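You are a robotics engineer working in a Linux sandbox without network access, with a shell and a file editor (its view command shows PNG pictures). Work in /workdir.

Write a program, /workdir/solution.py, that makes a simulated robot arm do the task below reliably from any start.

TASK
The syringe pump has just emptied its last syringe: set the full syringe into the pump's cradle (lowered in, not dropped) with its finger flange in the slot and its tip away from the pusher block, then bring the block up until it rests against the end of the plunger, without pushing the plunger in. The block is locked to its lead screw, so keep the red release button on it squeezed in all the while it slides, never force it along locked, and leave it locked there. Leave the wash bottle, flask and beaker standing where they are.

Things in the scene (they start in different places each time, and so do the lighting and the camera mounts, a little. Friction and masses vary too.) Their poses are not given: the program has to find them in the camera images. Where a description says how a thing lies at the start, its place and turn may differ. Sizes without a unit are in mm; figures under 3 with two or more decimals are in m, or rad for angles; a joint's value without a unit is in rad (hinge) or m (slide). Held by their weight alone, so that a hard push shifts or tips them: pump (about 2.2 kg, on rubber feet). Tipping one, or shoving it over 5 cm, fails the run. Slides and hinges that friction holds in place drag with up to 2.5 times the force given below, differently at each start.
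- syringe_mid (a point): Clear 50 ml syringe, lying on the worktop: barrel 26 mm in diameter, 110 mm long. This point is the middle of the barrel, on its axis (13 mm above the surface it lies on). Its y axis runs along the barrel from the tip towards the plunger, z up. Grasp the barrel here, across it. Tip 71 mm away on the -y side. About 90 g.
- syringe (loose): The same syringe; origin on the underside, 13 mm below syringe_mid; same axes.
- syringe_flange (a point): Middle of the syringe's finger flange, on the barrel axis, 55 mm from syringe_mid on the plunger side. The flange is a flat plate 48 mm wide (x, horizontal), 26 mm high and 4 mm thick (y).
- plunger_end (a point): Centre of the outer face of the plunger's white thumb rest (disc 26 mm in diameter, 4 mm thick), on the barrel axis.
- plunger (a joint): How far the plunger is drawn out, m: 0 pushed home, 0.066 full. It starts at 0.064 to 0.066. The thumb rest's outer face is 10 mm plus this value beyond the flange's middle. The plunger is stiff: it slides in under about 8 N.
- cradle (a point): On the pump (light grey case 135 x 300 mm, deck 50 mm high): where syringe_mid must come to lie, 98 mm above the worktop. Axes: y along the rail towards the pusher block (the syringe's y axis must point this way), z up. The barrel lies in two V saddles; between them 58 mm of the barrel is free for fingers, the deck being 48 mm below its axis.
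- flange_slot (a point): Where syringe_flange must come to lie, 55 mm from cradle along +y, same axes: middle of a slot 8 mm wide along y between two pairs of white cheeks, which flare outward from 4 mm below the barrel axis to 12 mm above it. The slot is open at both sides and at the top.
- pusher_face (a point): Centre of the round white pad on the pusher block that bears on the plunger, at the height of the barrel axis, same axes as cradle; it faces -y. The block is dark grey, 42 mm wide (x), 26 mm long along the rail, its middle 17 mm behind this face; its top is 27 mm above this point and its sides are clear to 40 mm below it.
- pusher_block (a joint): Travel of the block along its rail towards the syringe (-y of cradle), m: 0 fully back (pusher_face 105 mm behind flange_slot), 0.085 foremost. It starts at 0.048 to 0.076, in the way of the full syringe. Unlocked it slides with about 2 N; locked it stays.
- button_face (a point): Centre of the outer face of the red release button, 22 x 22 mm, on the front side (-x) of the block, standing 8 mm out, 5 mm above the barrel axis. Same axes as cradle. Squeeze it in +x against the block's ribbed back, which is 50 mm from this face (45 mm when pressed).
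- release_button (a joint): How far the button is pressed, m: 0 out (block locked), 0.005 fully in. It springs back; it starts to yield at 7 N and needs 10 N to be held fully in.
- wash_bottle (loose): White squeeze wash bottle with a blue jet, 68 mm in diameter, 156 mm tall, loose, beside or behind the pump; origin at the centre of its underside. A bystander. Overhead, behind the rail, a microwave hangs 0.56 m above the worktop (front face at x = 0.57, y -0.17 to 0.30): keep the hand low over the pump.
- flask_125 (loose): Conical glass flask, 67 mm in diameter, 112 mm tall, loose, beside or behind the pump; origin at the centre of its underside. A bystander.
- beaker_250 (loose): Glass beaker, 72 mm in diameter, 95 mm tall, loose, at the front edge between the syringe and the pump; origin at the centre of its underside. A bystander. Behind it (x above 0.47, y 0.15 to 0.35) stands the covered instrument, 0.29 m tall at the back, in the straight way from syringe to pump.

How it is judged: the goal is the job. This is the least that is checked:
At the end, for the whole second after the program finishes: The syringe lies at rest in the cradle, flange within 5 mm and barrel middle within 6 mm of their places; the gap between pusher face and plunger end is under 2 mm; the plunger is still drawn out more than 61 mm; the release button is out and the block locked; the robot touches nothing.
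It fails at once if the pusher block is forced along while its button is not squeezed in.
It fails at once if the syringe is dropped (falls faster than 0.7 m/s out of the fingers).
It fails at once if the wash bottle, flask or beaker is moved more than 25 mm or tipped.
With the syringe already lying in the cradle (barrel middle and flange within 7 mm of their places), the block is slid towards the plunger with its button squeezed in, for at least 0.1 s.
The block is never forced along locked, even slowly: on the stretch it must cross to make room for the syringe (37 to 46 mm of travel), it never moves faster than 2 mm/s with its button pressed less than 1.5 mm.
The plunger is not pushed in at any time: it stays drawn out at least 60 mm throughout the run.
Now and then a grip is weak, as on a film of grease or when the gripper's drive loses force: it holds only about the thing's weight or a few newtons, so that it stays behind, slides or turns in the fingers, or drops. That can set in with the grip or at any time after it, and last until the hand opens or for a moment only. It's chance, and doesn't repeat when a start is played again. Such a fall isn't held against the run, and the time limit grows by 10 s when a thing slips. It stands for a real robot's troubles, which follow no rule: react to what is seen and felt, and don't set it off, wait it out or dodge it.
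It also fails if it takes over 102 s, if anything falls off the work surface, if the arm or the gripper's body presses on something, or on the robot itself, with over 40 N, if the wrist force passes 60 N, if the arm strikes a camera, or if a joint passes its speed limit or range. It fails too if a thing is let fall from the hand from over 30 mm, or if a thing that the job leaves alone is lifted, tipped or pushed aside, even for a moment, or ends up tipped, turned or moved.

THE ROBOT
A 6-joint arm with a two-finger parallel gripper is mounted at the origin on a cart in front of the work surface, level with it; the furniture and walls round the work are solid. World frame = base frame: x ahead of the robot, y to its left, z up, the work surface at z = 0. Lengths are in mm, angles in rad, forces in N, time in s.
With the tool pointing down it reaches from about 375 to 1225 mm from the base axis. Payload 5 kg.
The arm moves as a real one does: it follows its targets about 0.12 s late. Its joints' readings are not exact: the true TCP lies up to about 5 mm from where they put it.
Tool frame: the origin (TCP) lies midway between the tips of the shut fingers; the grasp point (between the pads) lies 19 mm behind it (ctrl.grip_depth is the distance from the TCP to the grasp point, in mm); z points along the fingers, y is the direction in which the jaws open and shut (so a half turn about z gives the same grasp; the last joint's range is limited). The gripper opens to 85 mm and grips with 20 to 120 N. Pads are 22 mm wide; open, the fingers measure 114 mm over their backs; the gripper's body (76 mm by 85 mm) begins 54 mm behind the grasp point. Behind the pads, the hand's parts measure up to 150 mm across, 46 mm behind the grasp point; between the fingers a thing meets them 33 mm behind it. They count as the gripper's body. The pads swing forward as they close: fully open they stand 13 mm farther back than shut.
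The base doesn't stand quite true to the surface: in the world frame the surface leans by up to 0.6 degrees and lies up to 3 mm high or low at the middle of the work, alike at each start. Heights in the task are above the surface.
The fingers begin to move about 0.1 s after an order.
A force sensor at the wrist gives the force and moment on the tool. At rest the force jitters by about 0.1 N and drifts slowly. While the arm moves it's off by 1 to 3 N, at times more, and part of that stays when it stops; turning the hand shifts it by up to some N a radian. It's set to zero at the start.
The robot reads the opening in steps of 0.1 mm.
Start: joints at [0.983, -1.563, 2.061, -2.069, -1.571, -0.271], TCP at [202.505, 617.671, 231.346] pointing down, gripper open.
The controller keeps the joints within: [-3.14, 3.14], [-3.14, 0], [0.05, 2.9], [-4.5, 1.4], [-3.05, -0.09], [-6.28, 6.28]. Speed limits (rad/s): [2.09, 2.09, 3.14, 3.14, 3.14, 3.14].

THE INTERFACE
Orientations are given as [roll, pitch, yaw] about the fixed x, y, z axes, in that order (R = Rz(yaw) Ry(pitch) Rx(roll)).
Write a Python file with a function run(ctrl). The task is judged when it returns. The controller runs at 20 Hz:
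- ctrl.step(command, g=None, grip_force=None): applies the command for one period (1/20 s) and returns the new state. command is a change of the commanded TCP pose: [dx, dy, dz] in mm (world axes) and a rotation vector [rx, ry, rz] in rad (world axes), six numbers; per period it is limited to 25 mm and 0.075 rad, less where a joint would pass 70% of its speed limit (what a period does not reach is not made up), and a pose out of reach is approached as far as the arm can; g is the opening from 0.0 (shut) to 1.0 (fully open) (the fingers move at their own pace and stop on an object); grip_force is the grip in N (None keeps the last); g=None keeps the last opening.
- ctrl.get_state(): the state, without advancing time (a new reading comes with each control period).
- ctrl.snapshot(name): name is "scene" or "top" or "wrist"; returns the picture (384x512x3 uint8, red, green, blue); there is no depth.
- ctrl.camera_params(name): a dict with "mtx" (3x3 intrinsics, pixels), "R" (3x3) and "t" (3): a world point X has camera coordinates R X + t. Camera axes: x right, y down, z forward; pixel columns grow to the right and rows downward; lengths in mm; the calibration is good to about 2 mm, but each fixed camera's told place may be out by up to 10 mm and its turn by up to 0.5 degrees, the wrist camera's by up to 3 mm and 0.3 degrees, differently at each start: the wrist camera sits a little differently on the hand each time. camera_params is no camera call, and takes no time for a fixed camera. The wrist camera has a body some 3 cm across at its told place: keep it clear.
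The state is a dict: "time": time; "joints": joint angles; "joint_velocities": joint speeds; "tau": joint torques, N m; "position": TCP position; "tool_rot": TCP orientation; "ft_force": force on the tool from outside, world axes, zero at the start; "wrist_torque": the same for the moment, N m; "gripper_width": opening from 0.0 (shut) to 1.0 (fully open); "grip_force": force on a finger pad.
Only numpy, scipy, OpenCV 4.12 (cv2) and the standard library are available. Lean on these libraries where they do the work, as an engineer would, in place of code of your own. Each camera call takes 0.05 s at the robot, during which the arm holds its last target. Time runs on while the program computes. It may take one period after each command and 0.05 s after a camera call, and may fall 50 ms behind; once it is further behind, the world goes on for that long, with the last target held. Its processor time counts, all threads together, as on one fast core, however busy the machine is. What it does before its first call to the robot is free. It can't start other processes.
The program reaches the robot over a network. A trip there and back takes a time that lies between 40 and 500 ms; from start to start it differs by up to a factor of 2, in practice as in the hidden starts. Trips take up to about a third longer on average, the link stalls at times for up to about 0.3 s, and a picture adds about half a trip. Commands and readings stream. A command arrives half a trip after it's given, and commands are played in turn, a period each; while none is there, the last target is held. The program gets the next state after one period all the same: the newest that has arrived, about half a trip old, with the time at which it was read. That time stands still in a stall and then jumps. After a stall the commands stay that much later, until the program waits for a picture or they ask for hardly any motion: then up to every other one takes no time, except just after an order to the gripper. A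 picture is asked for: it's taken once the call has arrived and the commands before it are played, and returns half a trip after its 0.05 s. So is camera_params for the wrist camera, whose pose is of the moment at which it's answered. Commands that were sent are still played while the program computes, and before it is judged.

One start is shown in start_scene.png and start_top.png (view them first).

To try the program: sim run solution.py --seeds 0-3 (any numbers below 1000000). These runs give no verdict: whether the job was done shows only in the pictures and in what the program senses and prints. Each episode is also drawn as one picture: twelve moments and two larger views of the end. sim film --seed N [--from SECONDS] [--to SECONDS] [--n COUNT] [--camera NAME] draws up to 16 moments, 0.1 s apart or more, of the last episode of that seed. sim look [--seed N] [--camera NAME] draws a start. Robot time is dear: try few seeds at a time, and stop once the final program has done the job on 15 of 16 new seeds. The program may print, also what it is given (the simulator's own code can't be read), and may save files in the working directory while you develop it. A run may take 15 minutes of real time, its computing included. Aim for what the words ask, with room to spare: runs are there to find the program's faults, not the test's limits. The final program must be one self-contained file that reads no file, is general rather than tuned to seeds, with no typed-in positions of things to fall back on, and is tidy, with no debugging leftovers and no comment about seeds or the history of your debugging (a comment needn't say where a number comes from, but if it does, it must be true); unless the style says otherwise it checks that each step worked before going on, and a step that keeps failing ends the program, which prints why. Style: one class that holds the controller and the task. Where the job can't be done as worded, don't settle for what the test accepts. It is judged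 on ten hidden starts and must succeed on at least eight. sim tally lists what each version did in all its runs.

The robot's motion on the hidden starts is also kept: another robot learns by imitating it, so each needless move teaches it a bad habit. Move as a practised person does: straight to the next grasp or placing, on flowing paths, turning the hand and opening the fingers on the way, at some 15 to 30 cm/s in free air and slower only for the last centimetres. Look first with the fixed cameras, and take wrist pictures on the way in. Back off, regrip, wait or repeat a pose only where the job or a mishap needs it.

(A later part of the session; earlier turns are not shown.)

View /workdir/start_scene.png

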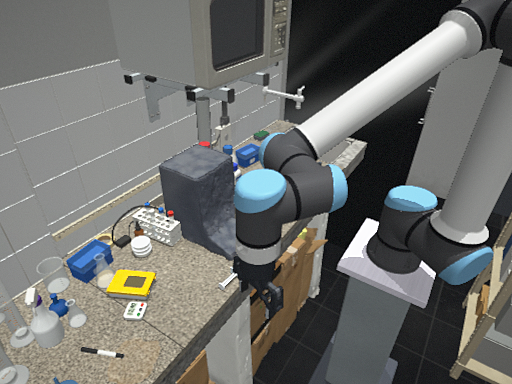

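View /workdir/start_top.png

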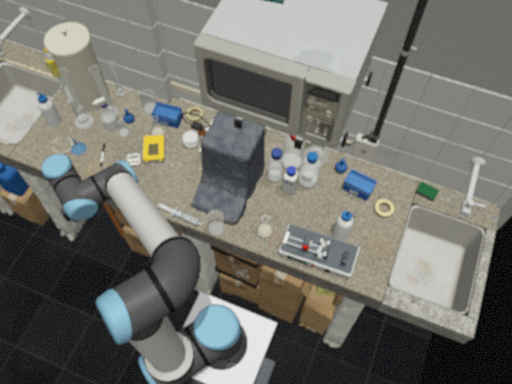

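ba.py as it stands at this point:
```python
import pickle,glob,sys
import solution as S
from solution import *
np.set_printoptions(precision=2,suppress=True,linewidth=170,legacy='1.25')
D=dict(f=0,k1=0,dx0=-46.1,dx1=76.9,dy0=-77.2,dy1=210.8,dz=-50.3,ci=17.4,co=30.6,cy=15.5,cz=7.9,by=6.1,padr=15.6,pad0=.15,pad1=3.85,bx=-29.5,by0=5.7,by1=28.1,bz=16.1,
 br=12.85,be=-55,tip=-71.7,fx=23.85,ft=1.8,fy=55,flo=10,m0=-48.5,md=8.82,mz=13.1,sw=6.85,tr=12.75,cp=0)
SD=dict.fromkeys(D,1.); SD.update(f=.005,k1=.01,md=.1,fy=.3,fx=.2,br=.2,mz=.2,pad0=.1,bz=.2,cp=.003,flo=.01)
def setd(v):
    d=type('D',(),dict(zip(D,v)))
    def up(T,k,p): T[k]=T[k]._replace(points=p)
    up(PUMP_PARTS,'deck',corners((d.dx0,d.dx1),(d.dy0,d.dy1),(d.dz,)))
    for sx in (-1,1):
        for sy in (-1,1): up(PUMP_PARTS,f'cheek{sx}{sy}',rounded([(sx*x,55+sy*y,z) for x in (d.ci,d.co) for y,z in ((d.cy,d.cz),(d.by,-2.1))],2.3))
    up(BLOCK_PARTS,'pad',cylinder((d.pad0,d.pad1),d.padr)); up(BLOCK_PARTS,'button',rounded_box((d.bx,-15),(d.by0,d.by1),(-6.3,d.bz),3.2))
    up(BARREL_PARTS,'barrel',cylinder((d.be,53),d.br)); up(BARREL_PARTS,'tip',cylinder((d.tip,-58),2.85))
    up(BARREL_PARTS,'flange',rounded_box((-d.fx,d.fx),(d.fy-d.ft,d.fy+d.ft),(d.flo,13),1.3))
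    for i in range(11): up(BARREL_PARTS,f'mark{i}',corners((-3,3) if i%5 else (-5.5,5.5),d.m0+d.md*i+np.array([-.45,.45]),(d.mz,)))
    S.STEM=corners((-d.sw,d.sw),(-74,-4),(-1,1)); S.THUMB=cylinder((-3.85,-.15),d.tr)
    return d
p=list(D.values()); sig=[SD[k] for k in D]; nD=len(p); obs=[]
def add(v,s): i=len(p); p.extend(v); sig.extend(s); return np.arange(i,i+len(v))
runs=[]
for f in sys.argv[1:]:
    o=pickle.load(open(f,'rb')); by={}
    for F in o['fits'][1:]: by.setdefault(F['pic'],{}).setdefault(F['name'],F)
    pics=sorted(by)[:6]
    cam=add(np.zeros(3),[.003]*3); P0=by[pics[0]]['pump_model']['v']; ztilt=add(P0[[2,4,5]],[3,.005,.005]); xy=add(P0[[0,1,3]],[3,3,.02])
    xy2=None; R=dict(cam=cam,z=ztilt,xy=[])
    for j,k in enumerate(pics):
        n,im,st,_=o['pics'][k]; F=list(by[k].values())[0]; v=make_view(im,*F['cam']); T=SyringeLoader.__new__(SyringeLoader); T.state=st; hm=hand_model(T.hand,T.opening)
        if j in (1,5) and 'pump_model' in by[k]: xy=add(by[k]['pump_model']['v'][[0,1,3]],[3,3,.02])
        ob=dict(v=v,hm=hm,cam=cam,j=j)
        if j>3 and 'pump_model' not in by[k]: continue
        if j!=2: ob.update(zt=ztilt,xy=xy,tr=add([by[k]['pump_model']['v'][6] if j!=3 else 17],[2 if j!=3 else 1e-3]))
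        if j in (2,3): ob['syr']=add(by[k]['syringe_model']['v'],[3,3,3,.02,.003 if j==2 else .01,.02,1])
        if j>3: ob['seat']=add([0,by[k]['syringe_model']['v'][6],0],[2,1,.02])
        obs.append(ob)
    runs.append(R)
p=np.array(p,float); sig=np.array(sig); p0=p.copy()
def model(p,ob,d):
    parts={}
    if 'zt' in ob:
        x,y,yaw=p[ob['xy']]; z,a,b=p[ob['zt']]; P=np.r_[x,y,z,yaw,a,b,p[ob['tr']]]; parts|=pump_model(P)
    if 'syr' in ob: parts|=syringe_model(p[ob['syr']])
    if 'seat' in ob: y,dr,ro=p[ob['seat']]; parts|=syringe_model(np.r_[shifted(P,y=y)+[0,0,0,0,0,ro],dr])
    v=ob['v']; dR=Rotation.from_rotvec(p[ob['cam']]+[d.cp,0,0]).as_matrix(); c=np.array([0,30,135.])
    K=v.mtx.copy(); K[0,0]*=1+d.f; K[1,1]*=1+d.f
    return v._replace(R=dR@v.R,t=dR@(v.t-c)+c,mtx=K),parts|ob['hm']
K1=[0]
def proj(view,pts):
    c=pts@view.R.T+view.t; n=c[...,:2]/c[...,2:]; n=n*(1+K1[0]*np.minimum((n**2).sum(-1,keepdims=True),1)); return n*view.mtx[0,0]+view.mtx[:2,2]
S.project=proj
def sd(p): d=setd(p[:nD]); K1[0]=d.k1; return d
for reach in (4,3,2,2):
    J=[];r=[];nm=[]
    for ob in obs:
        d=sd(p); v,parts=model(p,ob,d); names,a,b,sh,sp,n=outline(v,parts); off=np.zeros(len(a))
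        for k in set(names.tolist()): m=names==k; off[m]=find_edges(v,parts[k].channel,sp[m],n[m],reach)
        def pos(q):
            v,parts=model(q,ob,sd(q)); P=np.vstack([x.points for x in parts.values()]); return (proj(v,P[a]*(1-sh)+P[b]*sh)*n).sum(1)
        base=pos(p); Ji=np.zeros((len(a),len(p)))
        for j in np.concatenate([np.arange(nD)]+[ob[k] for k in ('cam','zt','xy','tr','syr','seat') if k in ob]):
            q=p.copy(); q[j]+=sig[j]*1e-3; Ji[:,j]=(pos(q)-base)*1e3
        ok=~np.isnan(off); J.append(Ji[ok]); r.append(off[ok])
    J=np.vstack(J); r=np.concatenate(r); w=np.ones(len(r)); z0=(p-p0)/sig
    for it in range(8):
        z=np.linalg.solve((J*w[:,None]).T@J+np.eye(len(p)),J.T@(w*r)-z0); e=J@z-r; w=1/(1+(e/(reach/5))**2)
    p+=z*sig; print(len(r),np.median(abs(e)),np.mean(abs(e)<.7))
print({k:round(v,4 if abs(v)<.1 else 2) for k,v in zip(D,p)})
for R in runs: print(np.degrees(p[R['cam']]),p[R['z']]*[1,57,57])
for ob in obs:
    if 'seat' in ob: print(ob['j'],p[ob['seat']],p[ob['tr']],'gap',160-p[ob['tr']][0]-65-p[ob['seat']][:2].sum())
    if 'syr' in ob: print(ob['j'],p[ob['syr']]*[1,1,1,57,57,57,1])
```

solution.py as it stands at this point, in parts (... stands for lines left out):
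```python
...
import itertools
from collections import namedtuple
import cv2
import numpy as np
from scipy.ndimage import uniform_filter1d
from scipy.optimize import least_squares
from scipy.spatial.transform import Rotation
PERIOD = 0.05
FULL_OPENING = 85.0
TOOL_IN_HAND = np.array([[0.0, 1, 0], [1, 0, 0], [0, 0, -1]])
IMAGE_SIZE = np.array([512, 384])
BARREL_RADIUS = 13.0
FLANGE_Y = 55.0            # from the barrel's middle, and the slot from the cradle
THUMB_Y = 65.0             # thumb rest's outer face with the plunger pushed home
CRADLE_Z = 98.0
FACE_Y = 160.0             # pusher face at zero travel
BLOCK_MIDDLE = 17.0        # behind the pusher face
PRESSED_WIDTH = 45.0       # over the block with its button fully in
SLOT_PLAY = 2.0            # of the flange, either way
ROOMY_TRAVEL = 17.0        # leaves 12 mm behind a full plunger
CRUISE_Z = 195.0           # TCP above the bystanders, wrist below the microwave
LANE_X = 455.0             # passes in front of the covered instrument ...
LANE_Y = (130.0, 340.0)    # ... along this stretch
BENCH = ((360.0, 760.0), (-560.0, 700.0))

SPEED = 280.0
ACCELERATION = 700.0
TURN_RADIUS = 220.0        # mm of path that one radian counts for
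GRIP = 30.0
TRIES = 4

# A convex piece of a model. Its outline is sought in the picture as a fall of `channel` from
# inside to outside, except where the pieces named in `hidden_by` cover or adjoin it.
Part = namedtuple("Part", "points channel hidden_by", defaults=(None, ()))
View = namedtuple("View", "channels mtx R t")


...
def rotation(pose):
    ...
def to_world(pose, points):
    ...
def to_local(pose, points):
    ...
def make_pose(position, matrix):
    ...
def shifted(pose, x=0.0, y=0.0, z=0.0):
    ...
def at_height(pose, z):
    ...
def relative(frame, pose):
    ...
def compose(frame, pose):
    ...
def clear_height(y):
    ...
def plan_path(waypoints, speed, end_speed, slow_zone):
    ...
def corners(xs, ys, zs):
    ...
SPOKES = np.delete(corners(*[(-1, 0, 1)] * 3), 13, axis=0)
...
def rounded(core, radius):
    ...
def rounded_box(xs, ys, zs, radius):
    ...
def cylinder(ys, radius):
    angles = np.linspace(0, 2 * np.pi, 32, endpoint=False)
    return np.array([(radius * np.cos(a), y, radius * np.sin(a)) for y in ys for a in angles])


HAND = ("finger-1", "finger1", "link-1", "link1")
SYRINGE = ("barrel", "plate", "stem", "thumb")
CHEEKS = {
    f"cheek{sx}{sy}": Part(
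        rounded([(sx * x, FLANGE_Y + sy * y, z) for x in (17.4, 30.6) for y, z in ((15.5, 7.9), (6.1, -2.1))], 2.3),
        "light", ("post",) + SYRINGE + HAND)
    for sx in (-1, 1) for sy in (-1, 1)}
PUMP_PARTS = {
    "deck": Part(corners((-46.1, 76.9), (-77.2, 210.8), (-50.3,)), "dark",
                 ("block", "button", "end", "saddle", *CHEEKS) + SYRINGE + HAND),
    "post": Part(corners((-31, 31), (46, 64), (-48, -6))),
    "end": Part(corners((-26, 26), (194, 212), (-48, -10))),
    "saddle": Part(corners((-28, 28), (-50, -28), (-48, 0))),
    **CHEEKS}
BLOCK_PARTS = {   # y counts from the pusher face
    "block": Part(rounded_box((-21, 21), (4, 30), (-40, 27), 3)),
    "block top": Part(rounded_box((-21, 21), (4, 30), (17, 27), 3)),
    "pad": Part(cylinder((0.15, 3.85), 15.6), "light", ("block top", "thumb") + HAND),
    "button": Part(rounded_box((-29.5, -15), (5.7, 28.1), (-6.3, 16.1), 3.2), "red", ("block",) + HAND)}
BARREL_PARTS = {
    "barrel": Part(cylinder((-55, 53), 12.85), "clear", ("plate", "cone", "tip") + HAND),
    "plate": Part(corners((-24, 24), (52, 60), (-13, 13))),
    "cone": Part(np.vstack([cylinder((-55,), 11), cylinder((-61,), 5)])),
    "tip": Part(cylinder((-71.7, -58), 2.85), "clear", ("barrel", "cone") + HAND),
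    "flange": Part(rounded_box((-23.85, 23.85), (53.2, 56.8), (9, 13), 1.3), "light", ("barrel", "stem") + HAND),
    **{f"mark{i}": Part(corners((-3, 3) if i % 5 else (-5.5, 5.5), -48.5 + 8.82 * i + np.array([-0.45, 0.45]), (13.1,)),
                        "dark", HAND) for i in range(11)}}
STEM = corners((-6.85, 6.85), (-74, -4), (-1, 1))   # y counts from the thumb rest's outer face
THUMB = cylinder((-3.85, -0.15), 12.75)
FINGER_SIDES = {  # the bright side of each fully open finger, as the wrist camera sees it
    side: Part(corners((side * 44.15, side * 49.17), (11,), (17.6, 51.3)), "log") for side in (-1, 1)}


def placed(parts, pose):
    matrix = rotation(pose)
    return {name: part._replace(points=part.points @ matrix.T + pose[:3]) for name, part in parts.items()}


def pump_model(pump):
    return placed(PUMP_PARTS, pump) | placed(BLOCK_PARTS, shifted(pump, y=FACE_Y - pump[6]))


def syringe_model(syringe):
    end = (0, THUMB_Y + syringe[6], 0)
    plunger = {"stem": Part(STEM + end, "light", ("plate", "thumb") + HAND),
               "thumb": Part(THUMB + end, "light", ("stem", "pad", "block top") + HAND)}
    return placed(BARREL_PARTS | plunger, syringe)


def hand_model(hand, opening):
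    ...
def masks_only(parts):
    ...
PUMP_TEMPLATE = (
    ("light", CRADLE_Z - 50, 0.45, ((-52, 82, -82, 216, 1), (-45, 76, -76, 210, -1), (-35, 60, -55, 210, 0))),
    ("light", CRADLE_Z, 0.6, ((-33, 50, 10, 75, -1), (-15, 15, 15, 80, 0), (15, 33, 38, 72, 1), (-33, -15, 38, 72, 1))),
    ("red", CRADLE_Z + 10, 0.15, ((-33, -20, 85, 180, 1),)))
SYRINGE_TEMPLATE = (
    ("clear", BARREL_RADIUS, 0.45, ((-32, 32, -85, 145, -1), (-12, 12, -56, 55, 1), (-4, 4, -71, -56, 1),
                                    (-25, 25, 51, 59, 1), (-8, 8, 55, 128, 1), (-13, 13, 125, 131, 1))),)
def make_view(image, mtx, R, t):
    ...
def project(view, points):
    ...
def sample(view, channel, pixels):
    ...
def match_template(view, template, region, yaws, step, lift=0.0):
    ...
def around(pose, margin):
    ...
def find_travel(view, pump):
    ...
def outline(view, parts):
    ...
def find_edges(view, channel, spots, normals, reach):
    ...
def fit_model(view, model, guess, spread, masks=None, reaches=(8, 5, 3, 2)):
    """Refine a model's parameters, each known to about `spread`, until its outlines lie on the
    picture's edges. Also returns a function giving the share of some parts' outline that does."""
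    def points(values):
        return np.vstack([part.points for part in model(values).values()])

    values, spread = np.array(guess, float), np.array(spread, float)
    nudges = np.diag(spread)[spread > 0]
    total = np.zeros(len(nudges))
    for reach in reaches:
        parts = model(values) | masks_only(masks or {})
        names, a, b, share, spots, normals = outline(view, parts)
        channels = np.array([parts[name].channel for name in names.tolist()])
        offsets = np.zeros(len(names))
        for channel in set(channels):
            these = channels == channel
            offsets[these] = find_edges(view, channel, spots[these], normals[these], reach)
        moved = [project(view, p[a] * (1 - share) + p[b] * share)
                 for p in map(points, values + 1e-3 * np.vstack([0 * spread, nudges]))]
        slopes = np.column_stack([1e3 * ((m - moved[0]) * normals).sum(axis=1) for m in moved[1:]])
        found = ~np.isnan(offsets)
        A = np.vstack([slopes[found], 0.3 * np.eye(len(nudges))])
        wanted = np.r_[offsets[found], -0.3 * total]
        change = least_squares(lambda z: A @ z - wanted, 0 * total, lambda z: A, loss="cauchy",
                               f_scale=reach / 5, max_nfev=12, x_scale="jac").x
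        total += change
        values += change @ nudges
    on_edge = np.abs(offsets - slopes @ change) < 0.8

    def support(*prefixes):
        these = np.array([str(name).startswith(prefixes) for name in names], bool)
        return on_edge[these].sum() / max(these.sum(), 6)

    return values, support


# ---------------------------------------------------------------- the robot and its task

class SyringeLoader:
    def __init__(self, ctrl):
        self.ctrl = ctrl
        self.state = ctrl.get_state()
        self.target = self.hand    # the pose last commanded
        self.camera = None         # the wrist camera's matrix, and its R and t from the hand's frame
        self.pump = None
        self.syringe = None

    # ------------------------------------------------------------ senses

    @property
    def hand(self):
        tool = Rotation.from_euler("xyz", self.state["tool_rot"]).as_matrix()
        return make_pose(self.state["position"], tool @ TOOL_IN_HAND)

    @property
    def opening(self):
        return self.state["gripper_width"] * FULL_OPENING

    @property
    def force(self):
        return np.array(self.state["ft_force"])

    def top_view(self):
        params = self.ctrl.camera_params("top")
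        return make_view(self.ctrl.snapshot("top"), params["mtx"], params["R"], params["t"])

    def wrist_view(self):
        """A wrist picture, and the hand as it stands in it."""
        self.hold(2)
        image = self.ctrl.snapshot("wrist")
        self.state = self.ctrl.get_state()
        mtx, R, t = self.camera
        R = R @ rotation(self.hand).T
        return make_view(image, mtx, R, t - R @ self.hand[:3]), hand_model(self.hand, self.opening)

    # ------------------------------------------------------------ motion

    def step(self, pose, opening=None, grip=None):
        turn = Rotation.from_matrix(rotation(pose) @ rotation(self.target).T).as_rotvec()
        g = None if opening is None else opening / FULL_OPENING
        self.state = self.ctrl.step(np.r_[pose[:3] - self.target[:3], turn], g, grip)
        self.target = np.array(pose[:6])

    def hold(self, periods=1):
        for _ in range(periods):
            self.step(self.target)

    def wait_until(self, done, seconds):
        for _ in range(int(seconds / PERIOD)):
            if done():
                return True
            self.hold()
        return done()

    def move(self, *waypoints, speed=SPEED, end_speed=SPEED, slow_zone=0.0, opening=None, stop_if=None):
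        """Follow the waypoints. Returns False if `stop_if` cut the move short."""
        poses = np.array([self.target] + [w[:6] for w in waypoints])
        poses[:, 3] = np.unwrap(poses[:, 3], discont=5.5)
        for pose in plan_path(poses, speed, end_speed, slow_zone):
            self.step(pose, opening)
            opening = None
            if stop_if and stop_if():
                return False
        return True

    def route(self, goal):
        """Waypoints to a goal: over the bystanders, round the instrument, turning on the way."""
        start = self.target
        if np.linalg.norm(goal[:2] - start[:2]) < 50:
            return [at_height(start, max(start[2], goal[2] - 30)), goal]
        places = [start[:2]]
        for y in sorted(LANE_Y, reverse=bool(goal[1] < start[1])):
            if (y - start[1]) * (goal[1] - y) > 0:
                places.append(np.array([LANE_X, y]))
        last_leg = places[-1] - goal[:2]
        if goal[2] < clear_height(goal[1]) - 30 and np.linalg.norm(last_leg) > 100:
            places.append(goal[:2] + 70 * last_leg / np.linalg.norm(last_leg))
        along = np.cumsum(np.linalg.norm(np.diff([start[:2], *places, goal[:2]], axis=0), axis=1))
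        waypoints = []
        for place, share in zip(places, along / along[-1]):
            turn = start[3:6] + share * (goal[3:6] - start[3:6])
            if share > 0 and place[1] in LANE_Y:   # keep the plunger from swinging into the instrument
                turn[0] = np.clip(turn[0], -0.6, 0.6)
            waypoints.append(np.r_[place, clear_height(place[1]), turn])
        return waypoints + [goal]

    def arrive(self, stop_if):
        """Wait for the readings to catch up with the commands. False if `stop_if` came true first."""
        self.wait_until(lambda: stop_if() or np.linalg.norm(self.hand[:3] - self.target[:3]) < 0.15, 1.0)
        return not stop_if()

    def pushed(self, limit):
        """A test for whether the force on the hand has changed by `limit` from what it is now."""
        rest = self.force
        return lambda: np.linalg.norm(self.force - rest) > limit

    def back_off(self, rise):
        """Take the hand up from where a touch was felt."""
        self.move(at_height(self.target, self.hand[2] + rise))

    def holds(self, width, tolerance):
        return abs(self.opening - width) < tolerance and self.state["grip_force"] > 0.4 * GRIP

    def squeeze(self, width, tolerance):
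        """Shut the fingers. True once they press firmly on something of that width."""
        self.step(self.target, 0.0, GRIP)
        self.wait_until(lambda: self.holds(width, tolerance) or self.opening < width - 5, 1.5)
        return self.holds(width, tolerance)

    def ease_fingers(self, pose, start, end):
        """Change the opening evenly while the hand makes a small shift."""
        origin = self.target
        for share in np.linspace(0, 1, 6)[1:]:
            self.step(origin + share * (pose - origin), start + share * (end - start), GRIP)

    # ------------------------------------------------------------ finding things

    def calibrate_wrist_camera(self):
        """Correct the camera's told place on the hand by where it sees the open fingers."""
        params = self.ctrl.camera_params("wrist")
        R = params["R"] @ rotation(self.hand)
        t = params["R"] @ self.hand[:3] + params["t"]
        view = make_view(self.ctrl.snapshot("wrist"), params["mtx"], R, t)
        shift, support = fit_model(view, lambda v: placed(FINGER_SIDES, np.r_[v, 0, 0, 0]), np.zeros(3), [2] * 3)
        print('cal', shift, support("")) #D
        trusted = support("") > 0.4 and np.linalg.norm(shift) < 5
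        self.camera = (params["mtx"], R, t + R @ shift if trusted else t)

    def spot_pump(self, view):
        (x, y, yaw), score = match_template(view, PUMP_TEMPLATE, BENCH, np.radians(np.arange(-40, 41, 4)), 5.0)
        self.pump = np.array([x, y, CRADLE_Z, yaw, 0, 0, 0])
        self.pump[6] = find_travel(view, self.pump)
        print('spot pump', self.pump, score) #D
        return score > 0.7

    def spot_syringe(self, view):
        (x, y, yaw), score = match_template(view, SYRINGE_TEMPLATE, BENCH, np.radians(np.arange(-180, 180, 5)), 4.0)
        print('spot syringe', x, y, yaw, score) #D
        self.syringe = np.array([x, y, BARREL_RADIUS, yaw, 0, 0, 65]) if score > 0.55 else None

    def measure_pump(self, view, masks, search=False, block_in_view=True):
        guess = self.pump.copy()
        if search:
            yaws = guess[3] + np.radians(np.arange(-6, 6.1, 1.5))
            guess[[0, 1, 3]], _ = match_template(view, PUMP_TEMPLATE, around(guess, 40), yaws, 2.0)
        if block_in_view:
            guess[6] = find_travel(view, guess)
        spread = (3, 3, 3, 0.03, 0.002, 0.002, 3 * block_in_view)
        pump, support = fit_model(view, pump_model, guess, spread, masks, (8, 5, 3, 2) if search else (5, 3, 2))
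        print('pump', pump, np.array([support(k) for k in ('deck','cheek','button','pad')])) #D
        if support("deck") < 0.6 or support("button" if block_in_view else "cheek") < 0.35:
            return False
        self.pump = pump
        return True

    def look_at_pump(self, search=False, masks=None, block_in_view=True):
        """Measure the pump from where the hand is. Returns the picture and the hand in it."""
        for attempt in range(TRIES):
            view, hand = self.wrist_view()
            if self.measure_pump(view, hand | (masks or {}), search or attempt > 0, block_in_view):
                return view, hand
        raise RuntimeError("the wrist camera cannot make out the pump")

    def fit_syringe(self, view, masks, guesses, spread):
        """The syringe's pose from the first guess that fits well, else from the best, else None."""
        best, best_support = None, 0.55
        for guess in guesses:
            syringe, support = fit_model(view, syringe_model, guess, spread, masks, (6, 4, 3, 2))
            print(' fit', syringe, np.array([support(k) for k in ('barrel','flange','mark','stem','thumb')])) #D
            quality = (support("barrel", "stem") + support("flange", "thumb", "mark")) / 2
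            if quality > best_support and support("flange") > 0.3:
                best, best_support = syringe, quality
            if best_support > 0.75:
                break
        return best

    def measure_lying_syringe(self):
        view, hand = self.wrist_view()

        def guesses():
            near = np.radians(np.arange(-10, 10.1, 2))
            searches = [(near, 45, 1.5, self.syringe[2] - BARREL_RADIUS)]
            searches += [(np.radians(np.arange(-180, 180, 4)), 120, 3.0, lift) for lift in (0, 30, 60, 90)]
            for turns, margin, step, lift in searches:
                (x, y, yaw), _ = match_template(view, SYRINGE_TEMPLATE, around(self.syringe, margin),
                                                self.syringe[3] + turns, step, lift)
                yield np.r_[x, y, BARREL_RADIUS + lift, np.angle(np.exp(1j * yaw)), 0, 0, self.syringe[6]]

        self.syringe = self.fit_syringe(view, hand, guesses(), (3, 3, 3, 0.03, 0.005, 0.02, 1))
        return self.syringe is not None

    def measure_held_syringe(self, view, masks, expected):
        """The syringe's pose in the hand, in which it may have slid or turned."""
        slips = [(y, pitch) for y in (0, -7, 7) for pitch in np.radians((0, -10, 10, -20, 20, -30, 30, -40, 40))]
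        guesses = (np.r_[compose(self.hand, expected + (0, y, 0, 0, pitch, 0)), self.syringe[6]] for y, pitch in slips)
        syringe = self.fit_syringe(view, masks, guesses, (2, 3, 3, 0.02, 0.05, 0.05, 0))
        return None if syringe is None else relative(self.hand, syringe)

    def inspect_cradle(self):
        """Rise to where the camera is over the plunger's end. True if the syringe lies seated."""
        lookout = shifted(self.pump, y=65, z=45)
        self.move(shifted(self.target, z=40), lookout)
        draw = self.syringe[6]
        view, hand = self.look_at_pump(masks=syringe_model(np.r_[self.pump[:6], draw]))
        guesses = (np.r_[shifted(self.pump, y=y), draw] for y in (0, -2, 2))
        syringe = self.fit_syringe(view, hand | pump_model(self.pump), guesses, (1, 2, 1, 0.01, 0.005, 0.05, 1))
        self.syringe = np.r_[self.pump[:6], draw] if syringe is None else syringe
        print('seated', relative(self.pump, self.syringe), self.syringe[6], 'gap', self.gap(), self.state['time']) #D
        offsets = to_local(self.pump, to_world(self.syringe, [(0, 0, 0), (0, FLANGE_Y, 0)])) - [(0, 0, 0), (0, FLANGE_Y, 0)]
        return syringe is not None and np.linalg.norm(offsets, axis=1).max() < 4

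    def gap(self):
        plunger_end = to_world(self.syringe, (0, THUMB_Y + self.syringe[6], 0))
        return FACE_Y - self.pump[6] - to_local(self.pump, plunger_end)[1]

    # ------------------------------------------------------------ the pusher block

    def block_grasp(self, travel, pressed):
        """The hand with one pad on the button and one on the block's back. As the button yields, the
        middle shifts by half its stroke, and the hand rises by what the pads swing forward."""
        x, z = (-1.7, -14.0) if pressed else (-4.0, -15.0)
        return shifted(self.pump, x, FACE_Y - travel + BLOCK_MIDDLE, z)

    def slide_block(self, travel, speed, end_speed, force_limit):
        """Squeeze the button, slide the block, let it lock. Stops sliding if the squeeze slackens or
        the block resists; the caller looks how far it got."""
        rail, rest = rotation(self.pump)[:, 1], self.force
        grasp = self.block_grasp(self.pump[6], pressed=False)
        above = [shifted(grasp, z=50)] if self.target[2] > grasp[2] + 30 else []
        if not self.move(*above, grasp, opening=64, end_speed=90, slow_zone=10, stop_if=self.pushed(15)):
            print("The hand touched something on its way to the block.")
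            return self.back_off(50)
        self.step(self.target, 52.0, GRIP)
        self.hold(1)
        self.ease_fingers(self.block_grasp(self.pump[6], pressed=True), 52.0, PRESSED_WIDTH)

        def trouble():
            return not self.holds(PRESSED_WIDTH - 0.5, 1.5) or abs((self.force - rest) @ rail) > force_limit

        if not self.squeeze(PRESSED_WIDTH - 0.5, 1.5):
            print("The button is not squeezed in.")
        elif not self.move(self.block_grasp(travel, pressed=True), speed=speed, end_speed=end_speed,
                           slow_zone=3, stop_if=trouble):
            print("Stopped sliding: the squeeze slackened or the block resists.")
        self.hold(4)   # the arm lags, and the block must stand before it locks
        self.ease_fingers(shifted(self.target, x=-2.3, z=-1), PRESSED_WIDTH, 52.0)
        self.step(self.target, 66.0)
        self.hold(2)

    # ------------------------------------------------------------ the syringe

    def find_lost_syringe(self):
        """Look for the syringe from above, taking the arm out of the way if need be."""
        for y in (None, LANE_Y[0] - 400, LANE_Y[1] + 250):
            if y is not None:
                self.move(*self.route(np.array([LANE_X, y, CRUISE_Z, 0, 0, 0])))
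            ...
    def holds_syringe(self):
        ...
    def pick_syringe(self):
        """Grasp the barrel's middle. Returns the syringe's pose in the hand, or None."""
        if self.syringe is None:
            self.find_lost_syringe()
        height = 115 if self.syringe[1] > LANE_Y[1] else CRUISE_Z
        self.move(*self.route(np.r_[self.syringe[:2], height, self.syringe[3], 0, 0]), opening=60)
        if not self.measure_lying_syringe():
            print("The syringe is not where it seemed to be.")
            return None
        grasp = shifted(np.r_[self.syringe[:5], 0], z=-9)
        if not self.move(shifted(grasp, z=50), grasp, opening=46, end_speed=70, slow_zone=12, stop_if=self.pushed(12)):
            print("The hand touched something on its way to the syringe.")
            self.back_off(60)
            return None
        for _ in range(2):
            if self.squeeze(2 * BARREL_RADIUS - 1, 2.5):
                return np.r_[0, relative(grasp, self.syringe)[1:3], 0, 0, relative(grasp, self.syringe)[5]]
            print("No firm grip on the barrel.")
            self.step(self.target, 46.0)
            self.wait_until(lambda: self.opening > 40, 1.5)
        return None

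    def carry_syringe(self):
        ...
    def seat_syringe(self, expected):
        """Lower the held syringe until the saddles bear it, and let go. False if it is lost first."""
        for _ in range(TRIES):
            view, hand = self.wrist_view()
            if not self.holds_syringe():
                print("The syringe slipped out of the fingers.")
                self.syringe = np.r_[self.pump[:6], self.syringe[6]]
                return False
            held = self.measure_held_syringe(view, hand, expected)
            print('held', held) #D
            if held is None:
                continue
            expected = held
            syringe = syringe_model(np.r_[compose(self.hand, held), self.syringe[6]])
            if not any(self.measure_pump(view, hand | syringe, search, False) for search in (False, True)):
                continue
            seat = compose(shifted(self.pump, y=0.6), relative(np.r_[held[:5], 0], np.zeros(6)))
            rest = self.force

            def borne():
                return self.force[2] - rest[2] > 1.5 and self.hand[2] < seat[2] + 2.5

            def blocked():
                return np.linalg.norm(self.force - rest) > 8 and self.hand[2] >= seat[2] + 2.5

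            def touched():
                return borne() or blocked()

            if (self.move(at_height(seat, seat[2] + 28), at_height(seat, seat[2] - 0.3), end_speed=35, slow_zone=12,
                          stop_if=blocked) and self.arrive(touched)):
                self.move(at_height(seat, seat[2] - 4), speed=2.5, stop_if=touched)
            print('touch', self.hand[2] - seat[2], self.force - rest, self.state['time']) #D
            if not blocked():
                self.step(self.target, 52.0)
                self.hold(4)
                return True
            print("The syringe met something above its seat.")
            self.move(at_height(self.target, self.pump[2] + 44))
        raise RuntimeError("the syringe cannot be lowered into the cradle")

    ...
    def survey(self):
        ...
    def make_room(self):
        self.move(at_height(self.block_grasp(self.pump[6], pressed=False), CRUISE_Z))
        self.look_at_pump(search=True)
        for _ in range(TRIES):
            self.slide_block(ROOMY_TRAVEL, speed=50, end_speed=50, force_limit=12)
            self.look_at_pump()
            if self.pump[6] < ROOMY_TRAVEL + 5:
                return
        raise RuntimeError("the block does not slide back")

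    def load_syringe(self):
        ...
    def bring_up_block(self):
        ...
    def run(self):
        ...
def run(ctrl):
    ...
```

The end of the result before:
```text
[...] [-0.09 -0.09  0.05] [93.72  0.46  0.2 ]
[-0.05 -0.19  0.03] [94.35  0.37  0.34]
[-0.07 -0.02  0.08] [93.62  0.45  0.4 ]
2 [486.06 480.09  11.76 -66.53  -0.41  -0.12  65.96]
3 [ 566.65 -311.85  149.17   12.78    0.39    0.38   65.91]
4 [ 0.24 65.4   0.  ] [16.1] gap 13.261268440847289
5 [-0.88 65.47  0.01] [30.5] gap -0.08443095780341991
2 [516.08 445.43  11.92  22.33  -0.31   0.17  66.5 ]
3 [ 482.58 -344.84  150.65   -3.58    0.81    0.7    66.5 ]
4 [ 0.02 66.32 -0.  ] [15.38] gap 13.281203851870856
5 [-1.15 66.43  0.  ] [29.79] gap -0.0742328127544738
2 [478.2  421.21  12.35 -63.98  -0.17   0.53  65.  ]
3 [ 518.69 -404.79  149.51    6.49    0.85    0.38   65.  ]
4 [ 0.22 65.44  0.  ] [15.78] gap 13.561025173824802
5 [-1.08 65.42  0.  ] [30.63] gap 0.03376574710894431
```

```bash
cd /workdir; python3 - <<'E'
s=open('ba.py').read()
s=s.replace("f=.005,k1=.01","f=1e-5,k1=1e-5").replace("cp=.003","cp=1e-5").replace("bz=.2","bz=.5").replace("fy=.3","fy=.001")
s=s.replace("p=np.array(p,float); sig","""o=pickle.load(open(glob.glob('d/p1*')[0],'rb')); zt=add([96,.002,.003],[3,.005,.005]); xy=add([566.6,-313.3,.227],[3,3,.02]); tr=add([56.5],[2]); sy=add([486,480,12,-1.168,0,0,65.5],[3,3,3,.02,.003,.02,1]); cam=runs[0]['cam']; runs.append(dict(cam=cam,z=zt))
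for i in range(2,13):
    im,c,st=o[i]; T=SyringeLoader.__new__(SyringeLoader); T.state=st
    v=make_view(im,c['mtx'],c['R'],c['t']+c['R']@rotation(T.hand)@[-1.658,0.006,.299]); ob=dict(v=v,hm=hand_model(T.hand,85),cam=cam,j=10+i)
    ob.update(dict(syr=sy) if i<4 else dict(zt=zt,xy=xy,tr=tr)); obs.append(ob)
p=np.array(p,float); sig""")
open('ba.py','w').write(s)
E
OMP_NUM_THREADS=2 python3 ba.py d/r_1799222826410.pkl d/r_1799223016434.pkl d/r_1799223018013.pkl
```

```text
13554 0.12596982153472464 0.9482071713147411
13474 0.114222448271273 0.9559893127504824
13431 0.1108309344844728 0.960390142208324
13438 0.11064770985620129 0.9604851912486977
{'f': -0.0, 'k1': 0.0, 'dx0': -46.29, 'dx1': 77.34, 'dy0': -77.98, 'dy1': 211.73, 'dz': -50.79, 'ci': 17.44, 'co': 30.77, 'cy': 15.57, 'cz': 7.63, 'by': 6.12, 'padr': 15.73, 'pad0': 0.17, 'pad1': 3.97, 'bx': -29.58, 'by0': 5.69, 'by1': 28.23, 'bz': 16.02, 'br': 12.85, 'be': -54.35, 'tip': -71.29, 'fx': 23.82, 'ft': 1.72, 'fy': 55.0, 'flo': 10.0, 'm0': -48.31, 'md': 8.84, 'mz': 12.82, 'sw': 6.88, 'tr': 12.85, 'cp': -0.0}
[-0.22 -0.12  0.03] [94.58  0.42  0.18]
[-0.26 -0.2   0.02] [95.2   0.35  0.32]
[-0.27 -0.02  0.07] [94.48  0.42  0.39]
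[-0.22 -0.12  0.03] [95.01  0.22  0.13]
2 [485.88 479.94  12.4  -66.53  -0.4   -0.14  65.96]
3 [ 566.7  -311.97  149.58   12.75    0.35    0.38   65.91]
4 [ 0.04 65.36 -0.  ] [16.29] gap 13.307830250494106
5 [-1.45 65.43  0.01] [30.98] gap 0.03741485250640153
2 [516.16 445.36  12.51  22.32  -0.3    0.16  66.5 ]
3 [ 482.58 -344.96  151.05   -3.6     0.82    0.71   66.5 ]
4 [-0.15 66.26  0.  ] [15.72] gap 13.171913595734424
5 [-1.74 66.37  0.  ] [30.27] gap 0.09519646908671575
2 [478.1  421.12  12.94 -63.98  -0.16   0.45  65.  ]
3 [ 518.74 -404.9   149.92    6.49    0.87    0.3    65.  ]
4 [ 0.03 65.38  0.  ] [15.97] gap 13.61519486009604
5 [-1.63 65.35  0.  ] [31.14] gap 0.14849780808636837
12 [486.26 479.94  13.27 -66.58  -0.02   0.68  65.18]
13 [486.26 479.94  13.27 -66.58  -0.02   0.68  65.18]
```

```bash
cd /workdir; python3 - <<'E'
s=open('ba.py').read()
s=s.replace("p=np.array(p,float); sig","for ob in obs: ob['off']=add([0,0,0],[.3,.5,.15])\np=np.array(p,float); sig")
s=s.replace("t=dR@(v.t-c)+c","t=dR@(v.t-v.R@p[ob['off']]-c)+c").replace("'syr','seat')","'syr','seat','off')")
s+="\nfor ob in obs: print(ob['j'],p[ob['off']],end='; ')"
open('ba.py','w').write(s)
E
OMP_NUM_THREADS=2 python3 ba.py d/r_1799222826410.pkl d/r_1799223016434.pkl d/r_1799223018013.pkl
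```

```text
13554 0.11002896994454331 0.9592740150509075
13491 0.09789942961218659 0.9660514417018753
13449 0.09639606464213683 0.9711502713956428
13453 0.09619776729368312 0.9715305136400803
{'f': -0.0, 'k1': 0.0, 'dx0': -46.17, 'dx1': 77.12, 'dy0': -77.45, 'dy1': 211.42, 'dz': -50.25, 'ci': 17.41, 'co': 30.74, 'cy': 15.6, 'cz': 7.66, 'by': 6.12, 'padr': 15.72, 'pad0': 0.16, 'pad1': 3.86, 'bx': -29.56, 'by0': 5.64, 'by1': 28.15, 'bz': 16.05, 'br': 12.84, 'be': -54.33, 'tip': -71.3, 'fx': 23.79, 'ft': 1.71, 'fy': 55.0, 'flo': 10.0, 'm0': -48.24, 'md': 8.83, 'mz': 12.78, 'sw': 6.87, 'tr': 12.85, 'cp': -0.0}
[-0.07 -0.07  0.  ] [94.95  0.27  0.19]
[-0.2  -0.01  0.  ] [95.49  0.26  0.48]
[-0.19 -0.01  0.05] [94.78  0.3   0.37]
[-0.07 -0.07  0.  ] [95.08  0.23  0.19]
2 [485.6  479.91  12.69 -66.56  -0.41  -0.13  65.79]
3 [ 566.52 -311.47  149.88   12.71    0.23    0.4    65.91]
4 [-0.61 65.3   0.  ] [16.95] gap 13.35468031070441
5 [-1.51 65.38  0.01] [31.06] gap 0.07532960173092818
2 [515.84 445.16  12.77  22.25  -0.29   0.19  66.5 ]
3 [ 482.52 -344.48  151.37   -3.67    0.79    0.84   66.5 ]
4 [-0.75 66.2   0.  ] [16.54] gap 13.006535246092241
5 [-1.8  66.29  0.  ] [30.41] gap 0.10529036528100733
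2 [477.98 421.06  13.16 -64.01  -0.16   0.44  65.  ]
3 [ 518.64 -404.27  150.21    6.47    0.81    0.31   65.  ]
4 [-0.86 65.29  0.  ] [16.92] gap 13.647355511922072
5 [-1.7  65.26  0.  ] [31.26] gap 0.17926775948633633
12 [486.2  479.73  13.49 -66.58   0.     0.62  64.94]
13 [486.2  479.73  13.49 -66.58   0.     0.62  64.94]
0 [-0.    0.02 -0.07]; 1 [ 0.1  -0.16 -0.08]; 2 [-0.  0. -0.]; 3 [-0.18  0.49  0.14]; 4 [ 0.08 -0.31 -0.  ]; 5 [-0.    0.01  0.01]; 0 [ 0.    0.01 -0.04]; 1 [-0.03 -0.12 -0.05]; 2 [ 0.   -0.01 -0.  ]; 3 [-0.04  0.44  0.15]; 4 [ 0.07 -0.31 -0.  ]; 5 [ 0.    0.01 -0.06]; 0 [-0.    0.01 -0.02]; 1 [ 0.05 -0.09 -0.03]; 2 [-0. -0. -0.]; 3 [-0.1   0.62  0.15]; 4 [ 0.05 -0.53 -0.05]; 5 [ 0.    0.01 -0.05]; 12 [-0.15  0.03  0.  ]; 13 [ 0.15 -0.02 -0.01]; 14 [-0.06  0.31 -0.02]; 15 [-0.04  0.27 -0.01]; 16 [-0.02  0.12  0.08]; 17 [-0.06 -0.01  0.09]; 18 [-0.04 -0.05  0.04]; 19 [ 0.12  0.19 -0.09]; 20 [ 0.18 -0.05  0.01]; 21 [ 0.05 -0.38 -0.05]; 22 [-0.13 -0.39 -0.06];
```

```bash
cd /workdir; python3 - <<'E'
s=open('solution.py').read()
def R(a,b):
    global s
    assert a in s,a
    s=s.replace(a,b)
R("(17.4, 30.6) for y, z in ((15.5, 7.9)","(17.4, 30.7) for y, z in ((15.6, 7.7)")
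R("(-46.1, 76.9), (-77.2, 210.8), (-50.3,)","(-46.2, 77.1), (-77.4, 211.4), (-50.3,)")
R("(0.15, 3.85), 15.6","(0.15, 3.85), 15.7"); R("(-29.5, -15), (5.7, 28.1), (-6.3, 16.1)","(-29.55, -15), (5.65, 28.15), (-6.3, 16.05)")
R("cylinder((-55, 53), 12.85)","cylinder((-54.3, 53), 12.85)"); R("(-71.7, -58)","(-71.3, -58)")
R("(-23.85, 23.85), (53.2, 56.8), (9, 13)","(-23.8, 23.8), (53.3, 56.7), (10, 13)")
R("-48.5 + 8.82 * i + np.array([-0.45, 0.45]), (13.1,)","-48.24 + 8.83 * i + np.array([-0.45, 0.45]), (12.8,)")
R("-0.15), 12.75","-0.15), 12.85")
R('''        best, best_support = None, 0.55''','''        best, best_quality = None, 0.52''')
R('''            quality = (support("barrel", "stem") + support("flange", "thumb", "mark")) / 2
            if quality > best_support and support("flange") > 0.3:
                best, best_support = syringe, quality
            if best_support > 0.75:''','''            quality = np.mean([support("barrel", "stem"), support("flange", "thumb"), support("mark")])
            if quality > best_quality:
                best, best_quality = syringe, quality
            if best_quality > 0.76:''')
a=s.index("    def ease_fingers"); b=s.index("    # ------------------------------------------------------------ finding things")
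s=s[:a]+'''    def release(self, opening):
        self.step(self.target, opening)
        self.hold(4)

'''+s[b:]
a=s.index("    def block_grasp"); b=s.index("    # ------------------------------------------------------------ the syringe\n")
s=s[:a]+'''    def block_grasp(self, travel):
        """The hand with its pads centred on the pressed button and on the block's back."""
        return shifted(self.pump, -1.6, FACE_Y - travel + BLOCK_MIDDLE, -14.0)

    def slide_block(self, travel, speed, end_speed, force_limit):
        """Squeeze the button, slide the block, let it lock. Stops sliding if the squeeze slackens or
        the block resists; the caller looks how far it got."""
        rail, rest = rotation(self.pump)[:, 1], self.force
        grasp = self.block_grasp(self.pump[6])
        above = [shifted(grasp, z=50)] if self.target[2] > grasp[2] + 30 else []
        if not self.move(*above, grasp, opening=BLOCK_OPENING, end_speed=90, slow_zone=10, stop_if=self.pushed(15)):
            print("The hand touched something on its way to the block.")
            self.back_off(50)
            return

        def trouble():
            return not self.holds(PRESSED_WIDTH, 1.5) or abs((self.force - rest) @ rail) > force_limit

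        if not self.squeeze(PRESSED_WIDTH, 1.5):
            print("The button is not squeezed in.")
        else:
            if not self.move(self.block_grasp(travel), speed=speed, end_speed=end_speed, slow_zone=3, stop_if=trouble):
                print("Stopped sliding: the squeeze slackened or the block resists.")
            self.hold(3)   # the arm lags, and the block must stand before it locks
        self.release(BLOCK_OPENING)

'''+s[b:]
R("self.block_grasp(self.pump[6], pressed=False)","self.block_grasp(self.pump[6])")
R("GRIP = 30.0\n","GRIP = 30.0\nBLOCK_OPENING = 66.0\n")
R("self.syringe[3], 0, 0]), opening=60)","self.syringe[3], 0, 0]), opening=BLOCK_OPENING)")
R('''                self.step(self.target, 52.0)
                self.hold(4)
''','''                self.release(BLOCK_OPENING)
''')
R("shifted(self.pump, y=0.6)","shifted(self.pump, y=1.2)")
R("seat[2] - 0.3)","seat[2] - 0.6)")
open('solution.py','w').write(s)
E
cat > t_fit.py <<'E'
import pickle,glob,sys
from solution import *
np.set_printoptions(precision=2,suppress=True,linewidth=170,legacy='1.25')
for f in sorted(glob.glob('d/r_*')):
    o=pickle.load(open(f,'rb')); seen=set(); P=None
    for F in o['fits']:
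        if F['name']=='pump_model': P=F['v']
        if F['name']!='syringe_model' or F['pic'] in seen: continue
        seen.add(F['pic']); n,im,st,_=o['pics'][F['pic']]; v=make_view(im,*F['cam']); T=SyringeLoader.__new__(SyringeLoader); T.state=st; hm=hand_model(T.hand,T.opening)
        if len(seen)>2 and T.opening>30:
            P,_=fit_model(v,pump_model,P,(3,3,3,.03,.002,.002,3),hm|syringe_model(F['v']),(5,3,2))
            s=T.fit_syringe(v,hm|pump_model(P),[F['guess']],(1,2,1,.01,.005,.05,1)); T.pump=P;T.syringe=s; print('     ',relative(P,s),T.gap())
        else: T.fit_syringe(v,hm,[F['guess']],(2,3,3,.02,.05,.05,0))
    print()
E
python3 t_fit.py
```

```text
 fit [485.62 480.11  13.29  -1.17   0.    -0.    65.  ] [1.   1.   1.   1.   0.62]
 fit [ 566.69 -311.97  149.75    0.22    0.      0.01   65.91] [0.94 1.   1.   0.95 0.  ]
 fit [ 566.82 -313.76   94.61    0.22    0.      0.01   65.58] [1.   1.   1.   0.91 0.72]
      [-0.18 -1.12 -0.8  -0.   -0.    0.  ] 13.44446578841709
 fit [ 567.61 -314.98   94.61    0.22    0.      0.01   65.6 ] [1.   1.   0.97 0.95 0.77]
      [-0.15 -1.97 -0.67 -0.   -0.    0.01] 0.19264108931116652

 fit [439.45 384.81  11.87   0.03  -0.01  -0.    65.  ] [0.81 0.97 1.   1.   0.57]
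 fit [ 459.46 -341.69  152.55   -0.04    0.02   -0.     65.82] [0.81 0.68 1.   1.   0.  ]
 fit [ 459.51 -341.8   152.54   -0.04    0.02   -0.     65.82] [0.81 0.68 1.   1.   0.  ]
 fit [ 459.5  -341.81  152.55   -0.04    0.02   -0.     65.82] [0.82 0.68 1.   1.   0.  ]
 fit [ 459.5  -341.81  152.54   -0.04    0.02   -0.     65.82] [0.8  0.68 1.   1.   0.  ]

 fit [515.93 444.92  13.16   0.39  -0.     0.    65.  ] [1. 1. 1. 1. 0.]
 fit [ 482.57 -344.89  151.3    -0.06    0.01    0.01   66.5 ] [0.91 0.87 1.   1.   0.  ]
 fit [ 482.03 -346.83   95.55   -0.06    0.      0.01   66.29] [1.   1.   1.   0.97 0.64]
      [-0.15 -0.95 -0.25 -0.   -0.   -0.  ] 13.250095539777732
 fit [ 481.96 -347.99   96.37   -0.06    0.01    0.01   69.72] [1.   1.   1.   0.91 0.  ]
      [-0.08 -1.31  0.28 -0.    0.01  0.  ] -3.9646516130392797

 fit [477.78 420.94  13.49  -1.12   0.     0.01  65.  ] [1. 1. 1. 1. 0.]
 fit [ 518.73 -404.86  150.12    0.11    0.01    0.01   65.  ] [0.82 1.   1.   0.91 0.  ]
 fit [ 518.58 -405.34   95.45    0.11    0.01    0.01   64.91] [0.97 1.   0.98 0.91 0.86]
      [-0.08 -0.61  0.07 -0.    0.01  0.01] 13.591898761949096
 fit [ 518.71 -406.62   95.65    0.11    0.01    0.01   64.89] [0.99 1.   0.95 0.91 1.  ]
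      [ 0.02 -1.16  0.47 -0.    0.01  0.  ] -0.07794974759545426
```

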